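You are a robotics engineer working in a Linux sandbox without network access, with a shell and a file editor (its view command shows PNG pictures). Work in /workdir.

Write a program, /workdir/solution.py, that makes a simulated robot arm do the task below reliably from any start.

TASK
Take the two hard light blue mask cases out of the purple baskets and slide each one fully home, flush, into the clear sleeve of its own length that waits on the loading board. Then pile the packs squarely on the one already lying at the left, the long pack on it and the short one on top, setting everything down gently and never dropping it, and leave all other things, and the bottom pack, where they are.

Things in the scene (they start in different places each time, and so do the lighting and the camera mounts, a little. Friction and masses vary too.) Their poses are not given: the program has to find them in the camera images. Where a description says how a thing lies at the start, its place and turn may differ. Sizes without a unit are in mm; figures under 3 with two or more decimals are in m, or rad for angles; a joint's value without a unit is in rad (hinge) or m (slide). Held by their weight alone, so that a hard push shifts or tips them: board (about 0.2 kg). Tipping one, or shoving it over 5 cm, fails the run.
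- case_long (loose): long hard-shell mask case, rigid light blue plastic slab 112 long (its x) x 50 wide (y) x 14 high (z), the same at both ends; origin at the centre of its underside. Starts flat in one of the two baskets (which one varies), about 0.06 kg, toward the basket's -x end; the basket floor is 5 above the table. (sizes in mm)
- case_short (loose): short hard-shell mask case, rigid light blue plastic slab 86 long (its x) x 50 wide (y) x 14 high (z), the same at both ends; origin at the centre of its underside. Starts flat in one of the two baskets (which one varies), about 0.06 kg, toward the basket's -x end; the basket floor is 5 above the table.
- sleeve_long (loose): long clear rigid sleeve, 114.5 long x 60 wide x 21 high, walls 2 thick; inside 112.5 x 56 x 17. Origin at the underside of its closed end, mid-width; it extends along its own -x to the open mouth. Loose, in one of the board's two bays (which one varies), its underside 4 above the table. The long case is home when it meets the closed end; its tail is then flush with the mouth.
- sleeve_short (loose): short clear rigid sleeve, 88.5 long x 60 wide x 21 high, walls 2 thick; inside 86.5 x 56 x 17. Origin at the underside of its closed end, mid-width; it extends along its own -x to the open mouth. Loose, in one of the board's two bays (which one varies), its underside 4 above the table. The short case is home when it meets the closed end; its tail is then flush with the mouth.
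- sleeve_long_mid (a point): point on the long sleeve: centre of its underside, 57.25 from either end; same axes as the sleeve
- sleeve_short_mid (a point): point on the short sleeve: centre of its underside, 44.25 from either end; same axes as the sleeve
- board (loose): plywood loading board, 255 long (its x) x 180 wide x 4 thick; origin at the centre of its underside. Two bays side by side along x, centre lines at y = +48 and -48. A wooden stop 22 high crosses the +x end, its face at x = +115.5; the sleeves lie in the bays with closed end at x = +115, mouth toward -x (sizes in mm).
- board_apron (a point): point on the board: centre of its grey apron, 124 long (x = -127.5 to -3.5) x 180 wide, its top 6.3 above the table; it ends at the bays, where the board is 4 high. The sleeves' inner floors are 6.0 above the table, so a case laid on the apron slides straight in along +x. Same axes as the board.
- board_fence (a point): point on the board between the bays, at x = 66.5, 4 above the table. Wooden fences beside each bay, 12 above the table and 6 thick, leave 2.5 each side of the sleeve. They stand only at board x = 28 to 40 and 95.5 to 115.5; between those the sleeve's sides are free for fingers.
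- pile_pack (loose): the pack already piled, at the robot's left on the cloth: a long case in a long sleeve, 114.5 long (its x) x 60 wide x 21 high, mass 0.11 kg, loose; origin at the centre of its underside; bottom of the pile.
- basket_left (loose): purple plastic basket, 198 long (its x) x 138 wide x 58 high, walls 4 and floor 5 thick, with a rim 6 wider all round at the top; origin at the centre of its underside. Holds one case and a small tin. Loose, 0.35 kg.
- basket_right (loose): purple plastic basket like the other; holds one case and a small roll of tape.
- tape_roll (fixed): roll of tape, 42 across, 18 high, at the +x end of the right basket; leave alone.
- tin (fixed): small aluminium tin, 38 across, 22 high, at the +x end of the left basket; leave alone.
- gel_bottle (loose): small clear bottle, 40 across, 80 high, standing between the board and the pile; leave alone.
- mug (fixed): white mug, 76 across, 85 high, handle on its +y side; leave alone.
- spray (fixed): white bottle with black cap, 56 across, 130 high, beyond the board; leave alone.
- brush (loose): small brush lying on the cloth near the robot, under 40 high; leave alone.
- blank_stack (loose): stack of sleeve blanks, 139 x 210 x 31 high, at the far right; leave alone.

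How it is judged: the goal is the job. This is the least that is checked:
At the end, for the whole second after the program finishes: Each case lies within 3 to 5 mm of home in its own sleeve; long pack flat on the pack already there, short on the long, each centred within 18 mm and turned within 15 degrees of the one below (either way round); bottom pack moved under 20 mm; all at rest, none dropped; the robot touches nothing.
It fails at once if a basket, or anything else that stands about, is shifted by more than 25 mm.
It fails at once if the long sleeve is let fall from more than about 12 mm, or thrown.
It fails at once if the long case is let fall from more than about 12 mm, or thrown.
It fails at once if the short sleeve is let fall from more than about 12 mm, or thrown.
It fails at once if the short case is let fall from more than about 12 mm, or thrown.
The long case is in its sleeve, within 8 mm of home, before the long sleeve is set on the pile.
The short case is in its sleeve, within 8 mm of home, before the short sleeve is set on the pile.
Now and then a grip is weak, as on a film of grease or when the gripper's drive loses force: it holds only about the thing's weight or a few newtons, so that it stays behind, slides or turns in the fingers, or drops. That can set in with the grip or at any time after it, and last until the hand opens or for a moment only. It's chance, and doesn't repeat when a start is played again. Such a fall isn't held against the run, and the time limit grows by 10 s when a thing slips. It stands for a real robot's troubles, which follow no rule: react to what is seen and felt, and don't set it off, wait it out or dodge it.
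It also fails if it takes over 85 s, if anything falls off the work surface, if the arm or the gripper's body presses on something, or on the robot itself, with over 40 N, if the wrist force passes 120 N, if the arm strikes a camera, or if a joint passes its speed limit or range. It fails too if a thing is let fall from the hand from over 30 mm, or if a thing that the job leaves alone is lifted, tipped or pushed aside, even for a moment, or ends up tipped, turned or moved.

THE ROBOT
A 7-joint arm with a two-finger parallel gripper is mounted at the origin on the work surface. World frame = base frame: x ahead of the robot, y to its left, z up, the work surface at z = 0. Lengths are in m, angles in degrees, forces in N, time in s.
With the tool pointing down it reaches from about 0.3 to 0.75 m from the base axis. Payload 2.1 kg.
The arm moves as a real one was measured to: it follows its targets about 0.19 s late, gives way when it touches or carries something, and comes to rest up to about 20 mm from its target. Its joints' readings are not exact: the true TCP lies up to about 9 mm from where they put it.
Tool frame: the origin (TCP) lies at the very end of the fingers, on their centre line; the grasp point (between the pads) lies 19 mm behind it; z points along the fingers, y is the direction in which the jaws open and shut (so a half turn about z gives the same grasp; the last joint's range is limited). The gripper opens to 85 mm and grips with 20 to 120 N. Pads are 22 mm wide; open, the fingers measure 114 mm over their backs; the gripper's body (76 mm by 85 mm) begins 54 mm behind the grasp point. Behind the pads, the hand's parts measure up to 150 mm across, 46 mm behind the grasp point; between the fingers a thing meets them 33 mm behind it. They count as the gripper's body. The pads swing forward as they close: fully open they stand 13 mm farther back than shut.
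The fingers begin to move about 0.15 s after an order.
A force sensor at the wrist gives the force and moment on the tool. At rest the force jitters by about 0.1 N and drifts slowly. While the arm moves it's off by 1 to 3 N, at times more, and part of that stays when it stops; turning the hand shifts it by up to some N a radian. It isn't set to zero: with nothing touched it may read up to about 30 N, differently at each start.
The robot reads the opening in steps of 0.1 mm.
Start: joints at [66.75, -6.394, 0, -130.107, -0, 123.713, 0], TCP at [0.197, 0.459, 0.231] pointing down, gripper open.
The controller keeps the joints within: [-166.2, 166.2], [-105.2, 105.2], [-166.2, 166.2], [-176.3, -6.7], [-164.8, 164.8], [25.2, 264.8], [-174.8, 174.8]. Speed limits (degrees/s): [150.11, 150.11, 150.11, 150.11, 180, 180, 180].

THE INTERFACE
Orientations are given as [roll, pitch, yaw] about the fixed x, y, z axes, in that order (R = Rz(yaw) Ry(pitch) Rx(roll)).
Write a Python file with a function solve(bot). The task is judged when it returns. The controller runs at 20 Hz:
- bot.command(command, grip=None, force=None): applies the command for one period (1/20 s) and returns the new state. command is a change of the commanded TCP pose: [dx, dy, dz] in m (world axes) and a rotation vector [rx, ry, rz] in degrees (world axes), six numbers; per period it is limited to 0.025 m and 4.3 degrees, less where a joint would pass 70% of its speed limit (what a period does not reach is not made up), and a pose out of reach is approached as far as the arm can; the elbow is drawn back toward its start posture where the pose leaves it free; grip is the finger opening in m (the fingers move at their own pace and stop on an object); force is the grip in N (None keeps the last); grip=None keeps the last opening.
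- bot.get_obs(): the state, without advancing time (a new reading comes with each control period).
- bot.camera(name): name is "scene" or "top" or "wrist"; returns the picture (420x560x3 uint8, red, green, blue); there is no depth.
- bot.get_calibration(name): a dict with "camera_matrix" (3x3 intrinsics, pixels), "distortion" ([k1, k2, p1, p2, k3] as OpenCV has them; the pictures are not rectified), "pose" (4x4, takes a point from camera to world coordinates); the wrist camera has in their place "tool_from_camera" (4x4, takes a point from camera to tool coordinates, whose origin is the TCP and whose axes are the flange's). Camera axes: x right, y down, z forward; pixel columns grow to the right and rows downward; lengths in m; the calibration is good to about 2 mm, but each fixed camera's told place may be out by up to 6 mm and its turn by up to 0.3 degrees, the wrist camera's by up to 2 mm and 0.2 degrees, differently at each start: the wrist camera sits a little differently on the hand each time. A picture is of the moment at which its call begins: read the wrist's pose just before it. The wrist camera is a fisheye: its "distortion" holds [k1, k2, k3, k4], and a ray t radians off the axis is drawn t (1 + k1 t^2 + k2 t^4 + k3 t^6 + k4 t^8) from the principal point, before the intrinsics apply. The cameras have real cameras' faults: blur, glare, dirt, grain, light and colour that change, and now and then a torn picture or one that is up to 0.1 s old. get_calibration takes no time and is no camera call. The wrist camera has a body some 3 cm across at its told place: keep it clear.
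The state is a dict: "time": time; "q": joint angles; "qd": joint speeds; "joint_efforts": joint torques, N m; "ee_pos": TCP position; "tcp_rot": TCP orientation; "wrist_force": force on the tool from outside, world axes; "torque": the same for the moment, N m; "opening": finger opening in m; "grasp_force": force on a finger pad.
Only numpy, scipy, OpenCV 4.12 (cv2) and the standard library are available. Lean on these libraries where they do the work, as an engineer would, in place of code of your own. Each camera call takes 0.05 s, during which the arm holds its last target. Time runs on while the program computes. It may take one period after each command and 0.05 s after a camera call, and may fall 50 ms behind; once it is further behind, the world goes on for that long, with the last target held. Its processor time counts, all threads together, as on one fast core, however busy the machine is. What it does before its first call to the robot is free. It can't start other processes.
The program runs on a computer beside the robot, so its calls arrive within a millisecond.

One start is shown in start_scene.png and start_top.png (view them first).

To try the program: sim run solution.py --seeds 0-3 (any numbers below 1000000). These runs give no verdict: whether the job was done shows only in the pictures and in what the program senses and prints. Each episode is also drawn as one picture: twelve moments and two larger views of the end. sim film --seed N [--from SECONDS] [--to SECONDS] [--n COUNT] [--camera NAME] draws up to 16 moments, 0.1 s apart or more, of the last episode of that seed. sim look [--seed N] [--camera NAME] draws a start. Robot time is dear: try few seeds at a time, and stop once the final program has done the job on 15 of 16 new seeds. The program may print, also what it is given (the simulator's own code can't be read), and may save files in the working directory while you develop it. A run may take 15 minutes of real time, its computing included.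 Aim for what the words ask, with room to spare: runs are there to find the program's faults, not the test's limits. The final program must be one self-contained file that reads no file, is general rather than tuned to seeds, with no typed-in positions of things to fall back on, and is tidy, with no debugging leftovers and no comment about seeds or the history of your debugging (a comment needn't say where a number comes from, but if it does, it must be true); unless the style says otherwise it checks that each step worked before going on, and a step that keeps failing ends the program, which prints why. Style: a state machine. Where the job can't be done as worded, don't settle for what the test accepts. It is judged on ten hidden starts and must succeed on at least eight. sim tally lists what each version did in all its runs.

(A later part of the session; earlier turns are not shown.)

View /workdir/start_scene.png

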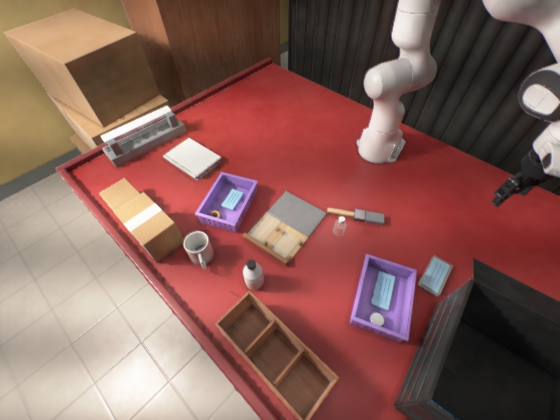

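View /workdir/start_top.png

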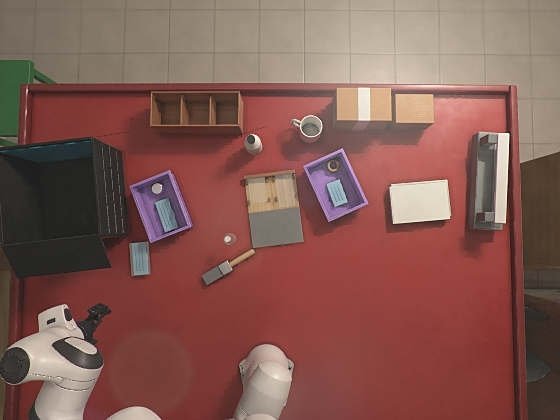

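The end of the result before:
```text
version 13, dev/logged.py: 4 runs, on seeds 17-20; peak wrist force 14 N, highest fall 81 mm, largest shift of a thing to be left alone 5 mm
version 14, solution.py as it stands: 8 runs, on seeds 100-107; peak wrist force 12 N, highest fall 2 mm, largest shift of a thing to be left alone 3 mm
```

```bash
cd /workdir && sim run solution.py --seeds 108-111; sim tally | tail -1
```

```text
seed 108: ran (63.01 s, 0.21 s of it while the program computed)
  peaks (forces smoothed over 0.04 s; joint_speed as a share of its limit): {'wrist_N': 11.29, 'joint_speed': 0.4}
  printed:
    52.9 s: the grip is not sound, so it is taken afresh
    Both packs are piled, at 61.7 s.
seed 109: ran (67.42 s, 0.22 s of it while the program computed)
  peaks (forces smoothed over 0.04 s; joint_speed as a share of its limit): {'wrist_N': 8.01, 'joint_speed': 0.42}
  printed:
    10.2 s: the grip is not sound, so it is taken afresh
    10.5 s, pick_case (long): it slipped from the fingers
    Both packs are piled, at 66.1 s.
seed 110: ran (62.17 s, 0.22 s of it while the program computed)
  peaks (forces smoothed over 0.04 s; joint_speed as a share of its limit): {'wrist_N': 7.8, 'joint_speed': 0.44}
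  printed:
    Both packs are piled, at 60.8 s.
seed 111: ran (60.51 s, 0.26 s of it while the program computed)
  peaks (forces smoothed over 0.04 s; joint_speed as a share of its limit): {'wrist_N': 7.89, 'joint_speed': 0.55}
  printed:
    Both packs are piled, at 59.2 s.
seed 108 drawn, picture: /workdir/pics/film_43_108.png
seed 109 drawn, picture: /workdir/pics/film_43_109.png
seed 110 drawn, picture: /workdir/pics/film_43_110.png
seed 111 drawn, picture: /workdir/pics/film_43_111.png
4 run
version 14, solution.py as it stands: 12 runs, on seeds 100-111; peak wrist force 12 N, highest fall 2 mm, largest shift of a thing to be left alone 3 mm
```

View /workdir/pics/film_43_108.png

View /workdir/pics/film_43_109.png

View /workdir/pics/film_43_110.png

View /workdir/pics/film_43_111.png

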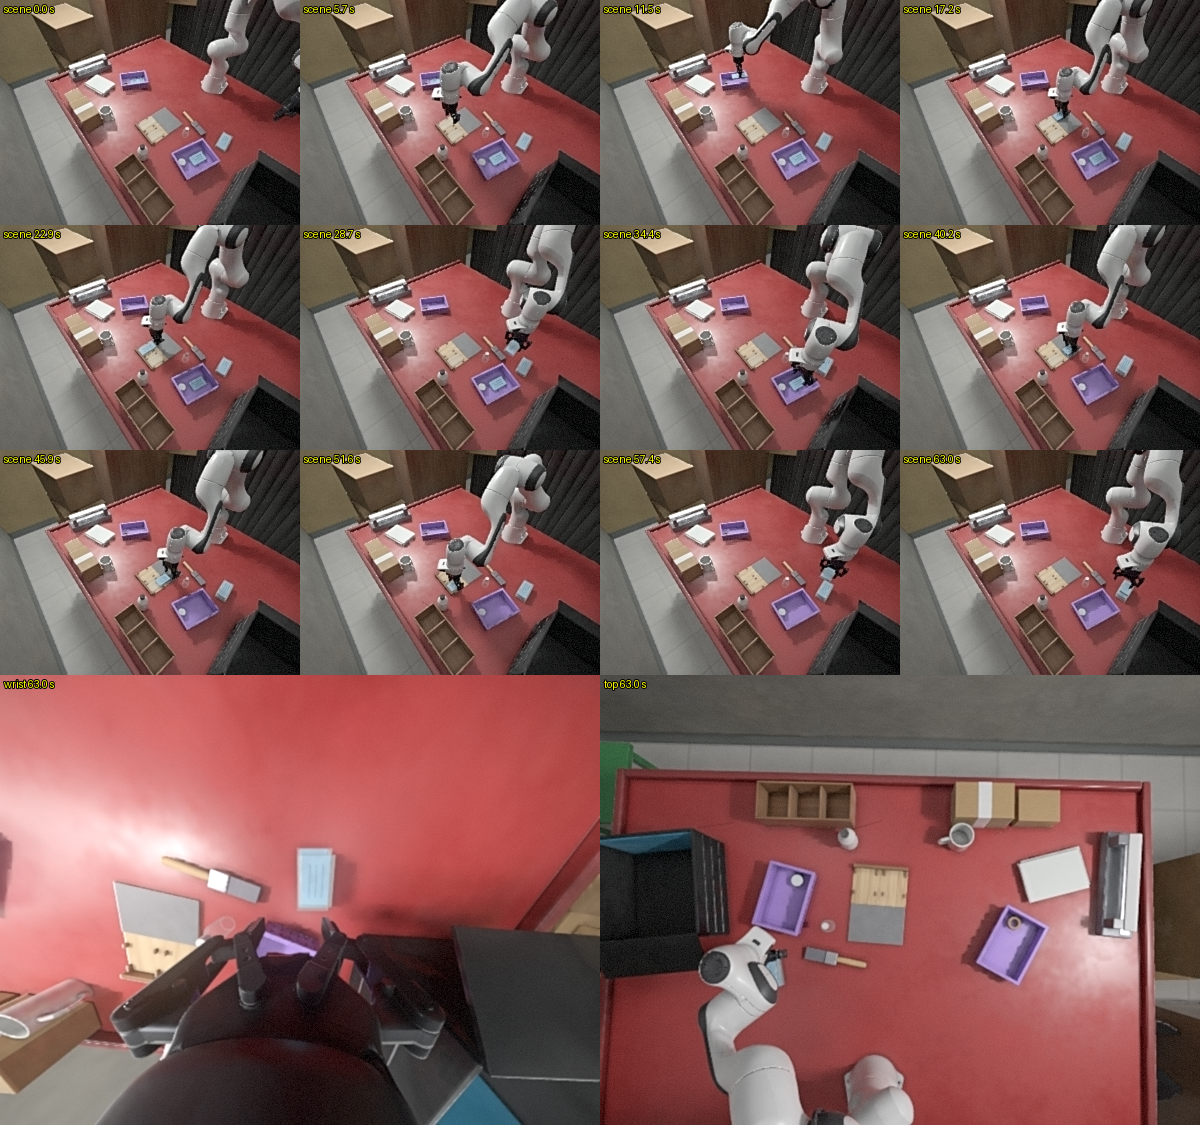

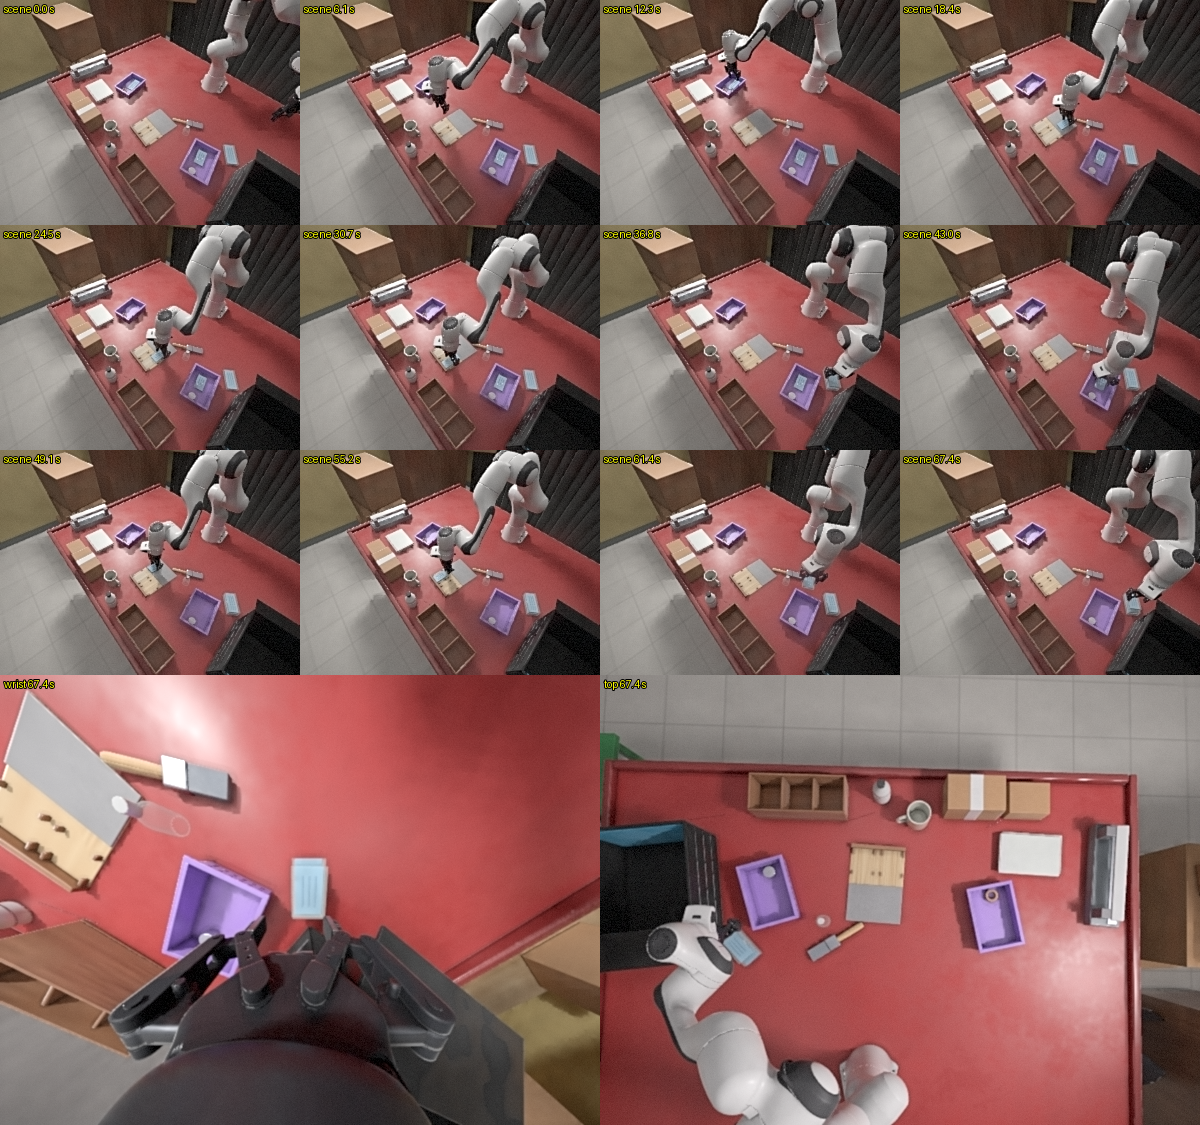

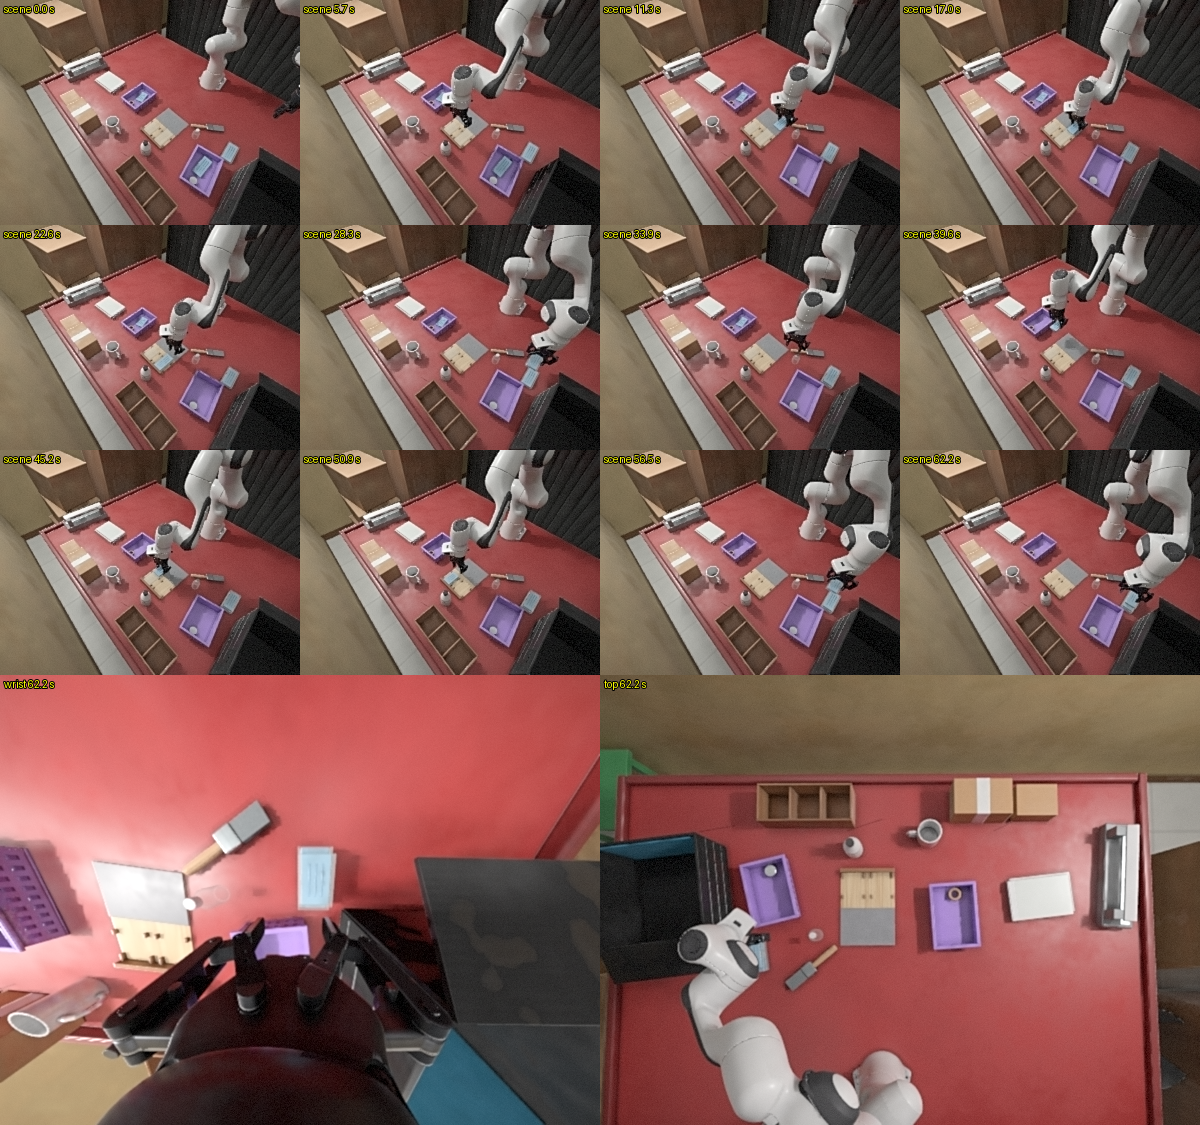

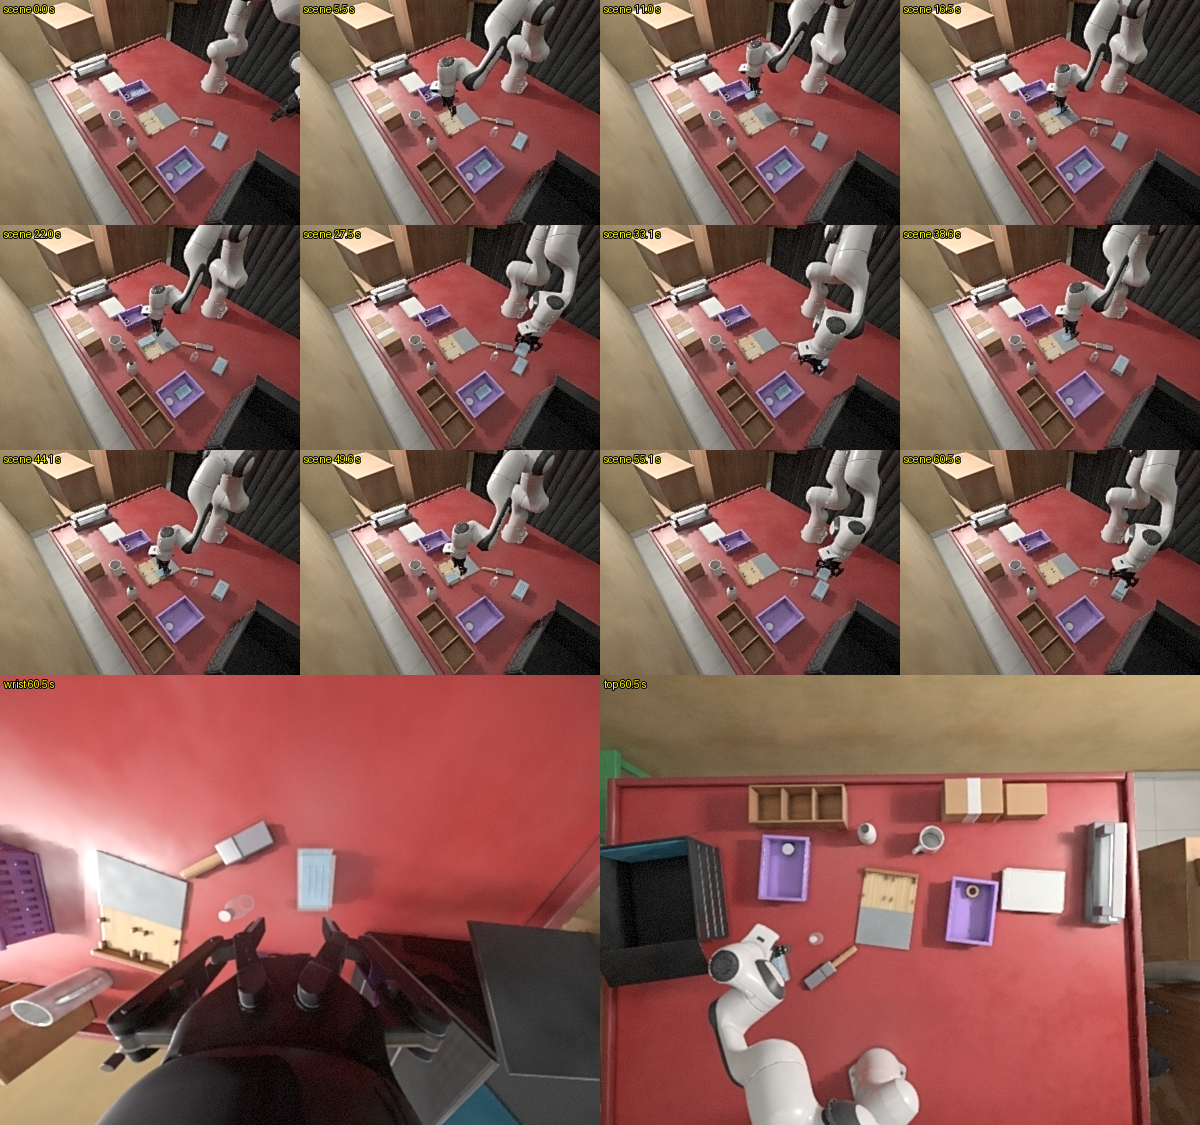

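```bash
cd /workdir && sim run solution.py --seeds 112-115; sim tally | tail -1
```

```text
seed 112: ran (61.78 s, 0.17 s of it while the program computed)
  peaks (forces smoothed over 0.04 s; joint_speed as a share of its limit): {'wrist_N': 8.91, 'joint_speed': 0.4}
  printed:
    Both packs are piled, at 60.4 s.
seed 113: ran (72.88 s, 0.18 s of it while the program computed)
  peaks (forces smoothed over 0.04 s; joint_speed as a share of its limit): {'wrist_N': 8.74, 'joint_speed': 0.44}
  printed:
    28.2 s: the grip is not sound, so it is taken afresh
    28.5 s, pick_pack (long): it slipped from the fingers
    61.6 s: the grip is not sound, so it is taken afresh
    Both packs are piled, at 71.5 s.
seed 114: ran (63.78 s, 0.17 s of it while the program computed)
  peaks (forces smoothed over 0.04 s; joint_speed as a share of its limit): {'wrist_N': 7.75, 'joint_speed': 0.41}
  printed:
    Both packs are piled, at 62.4 s.
seed 115: ran (68.38 s, 0.33 s of it while the program computed)
  peaks (forces smoothed over 0.04 s; joint_speed as a share of its limit): {'wrist_N': 7.43, 'joint_speed': 0.5}
  printed:
    27.9 s: the grip is not sound, so it is taken afresh
    28.2 s, pick_pack (long): it slipped from the fingers
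    Both packs are piled, at 67.0 s.
seed 112 drawn, picture: /workdir/pics/film_47_112.png
seed 113 drawn, picture: /workdir/pics/film_47_113.png
seed 114 drawn, picture: /workdir/pics/film_47_114.png
seed 115 drawn, picture: /workdir/pics/film_47_115.png
4 run
version 14, solution.py as it stands: 16 runs, on seeds 100-115; peak wrist force 12 N, highest fall 2 mm, largest shift of a thing to be left alone 3 mm
```

View /workdir/pics/film_47_112.png

View /workdir/pics/film_47_113.png

View /workdir/pics/film_47_114.png

View /workdir/pics/film_47_115.png

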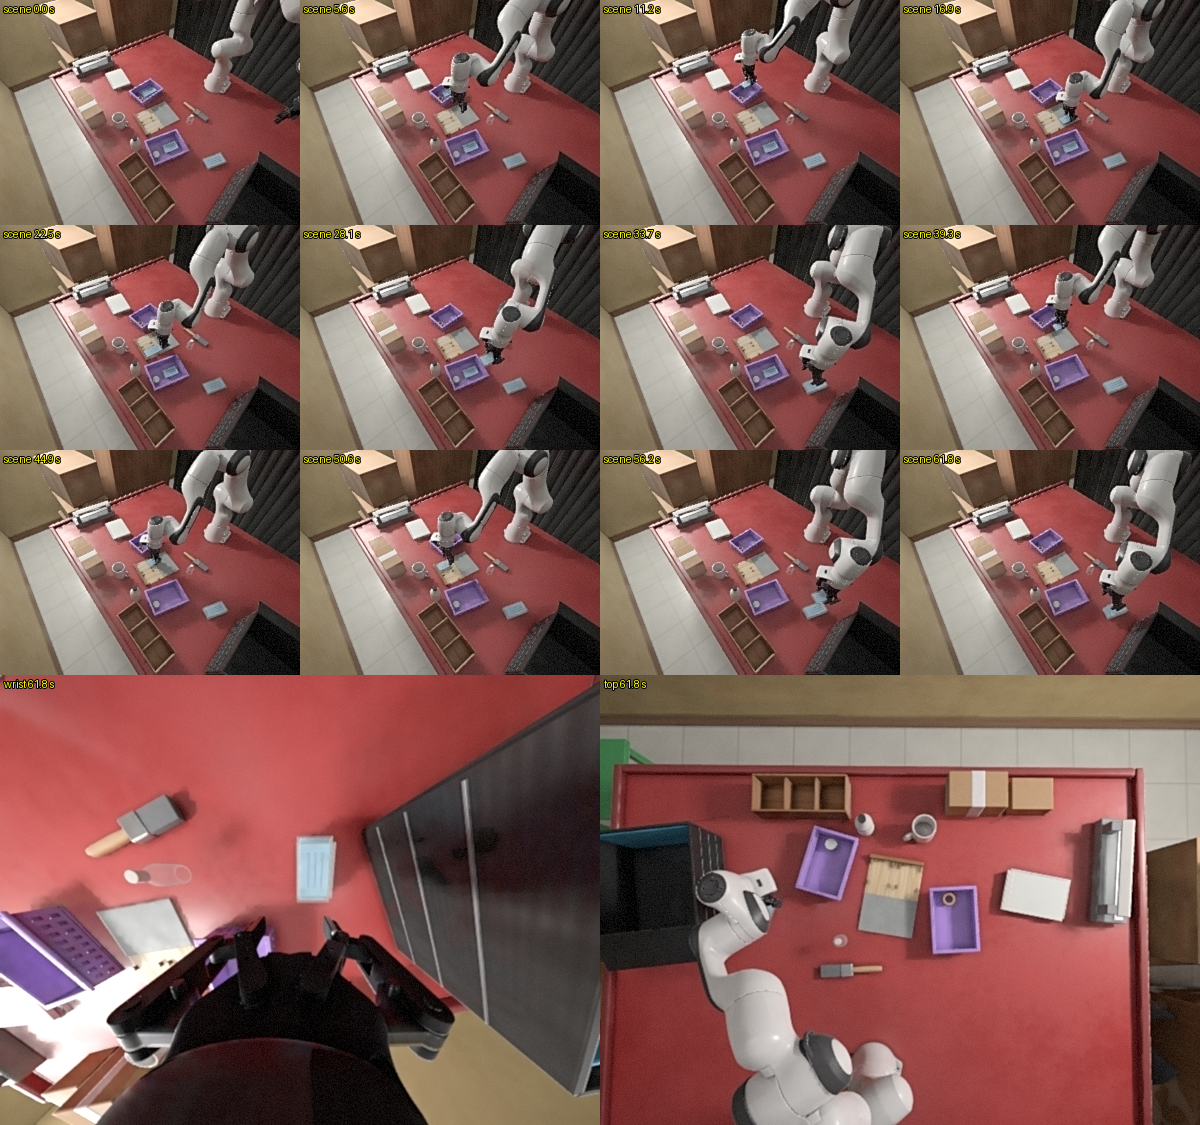

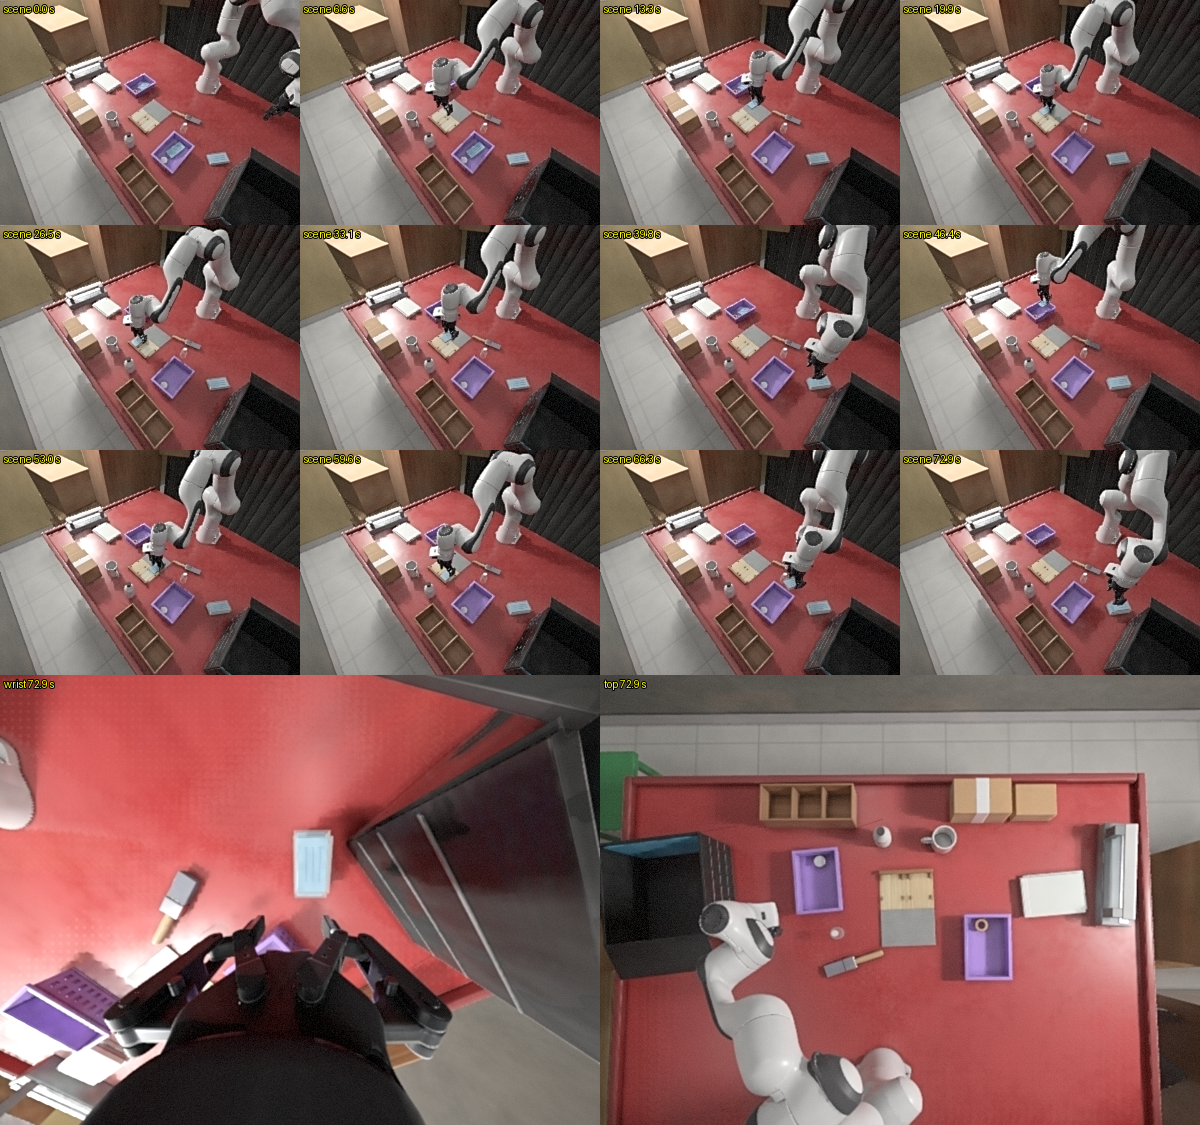

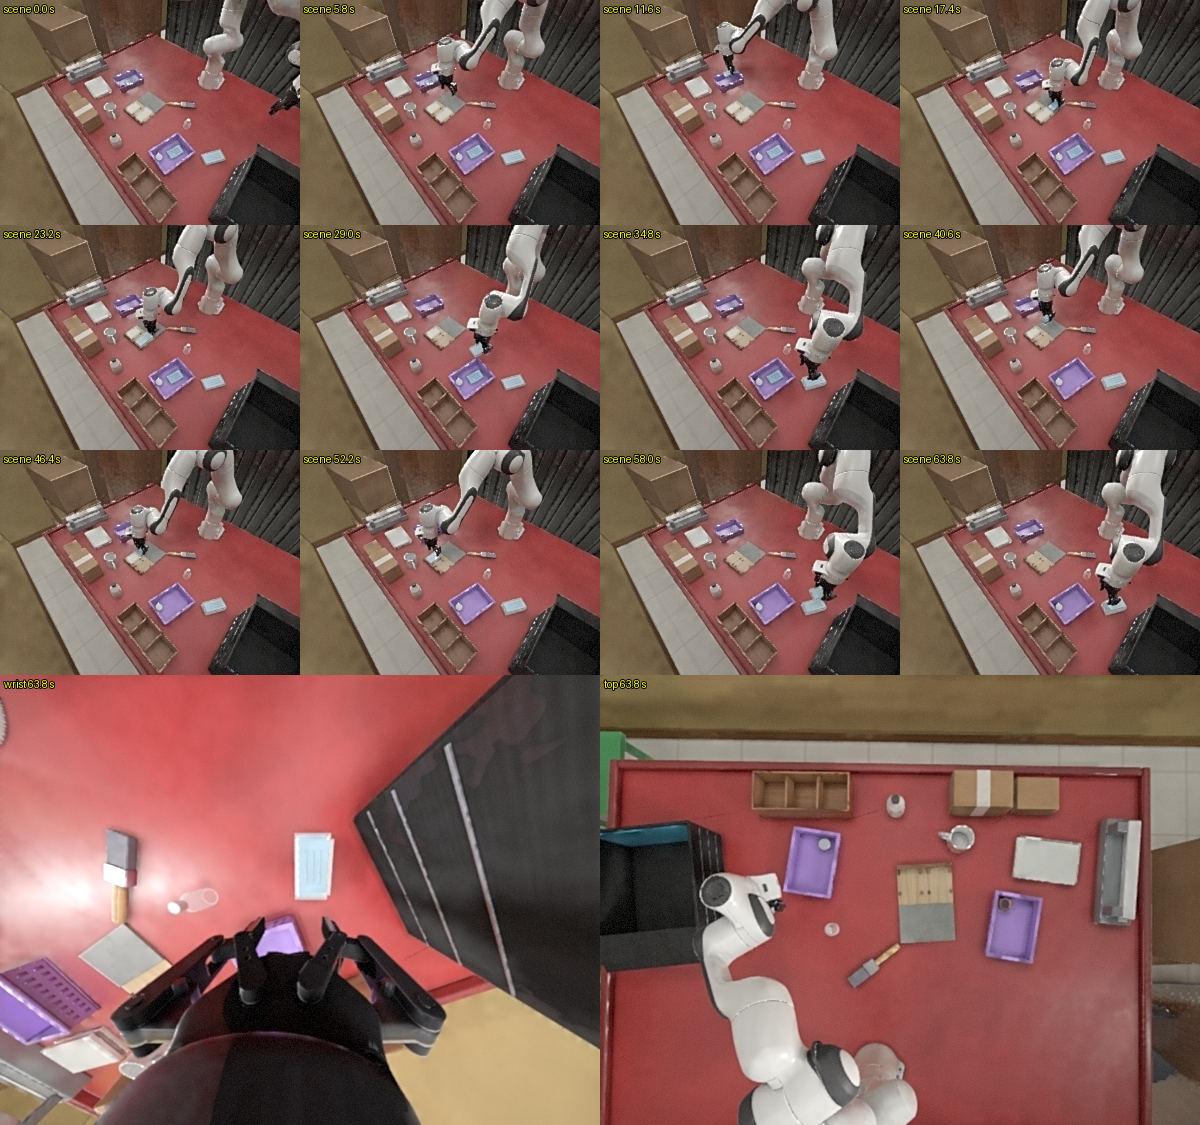

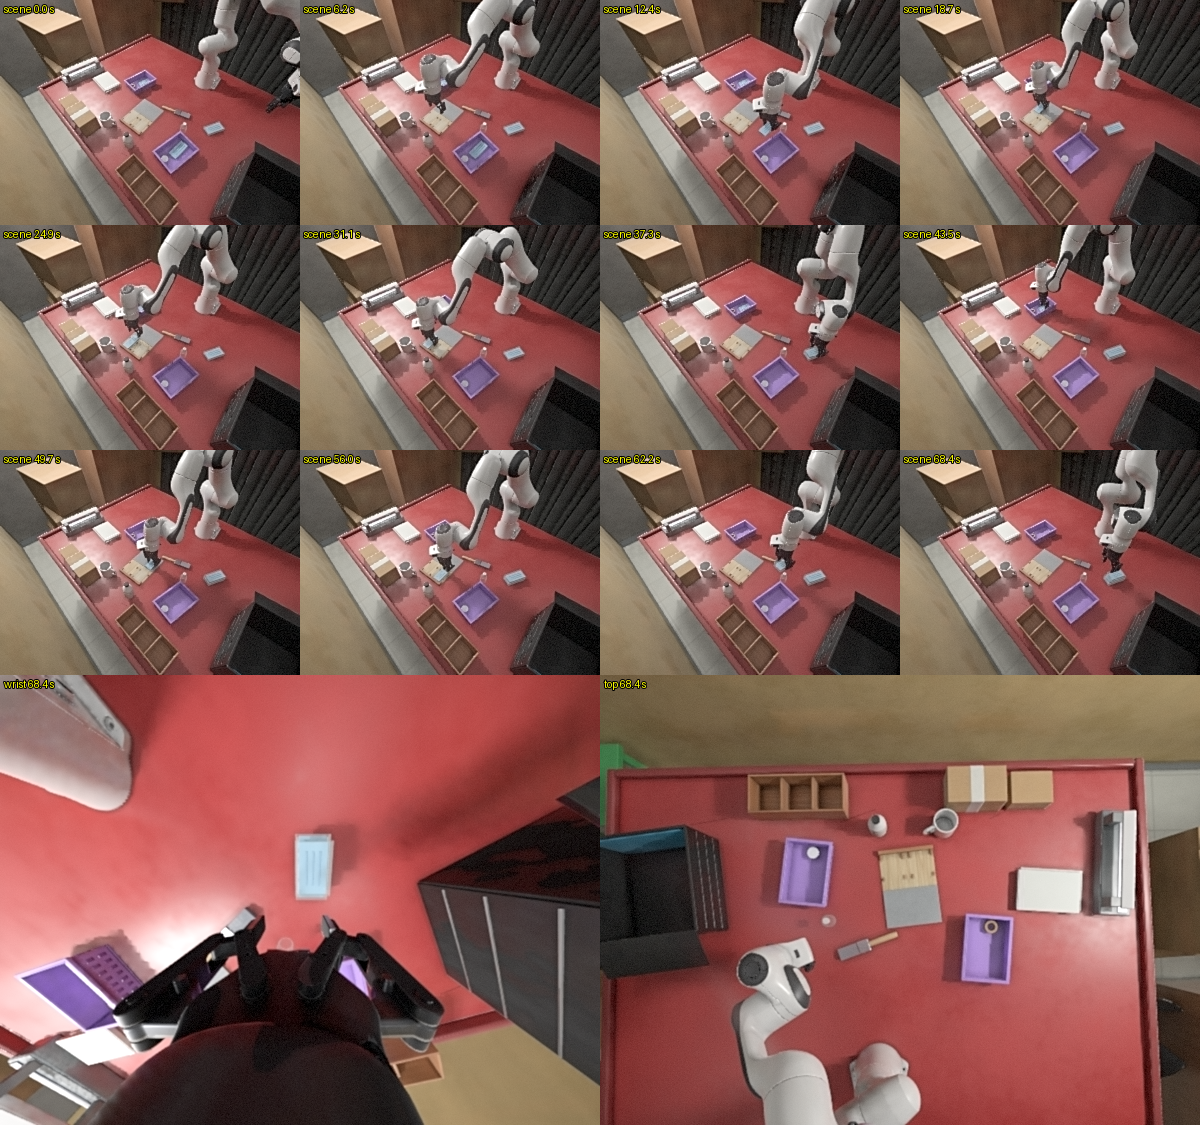

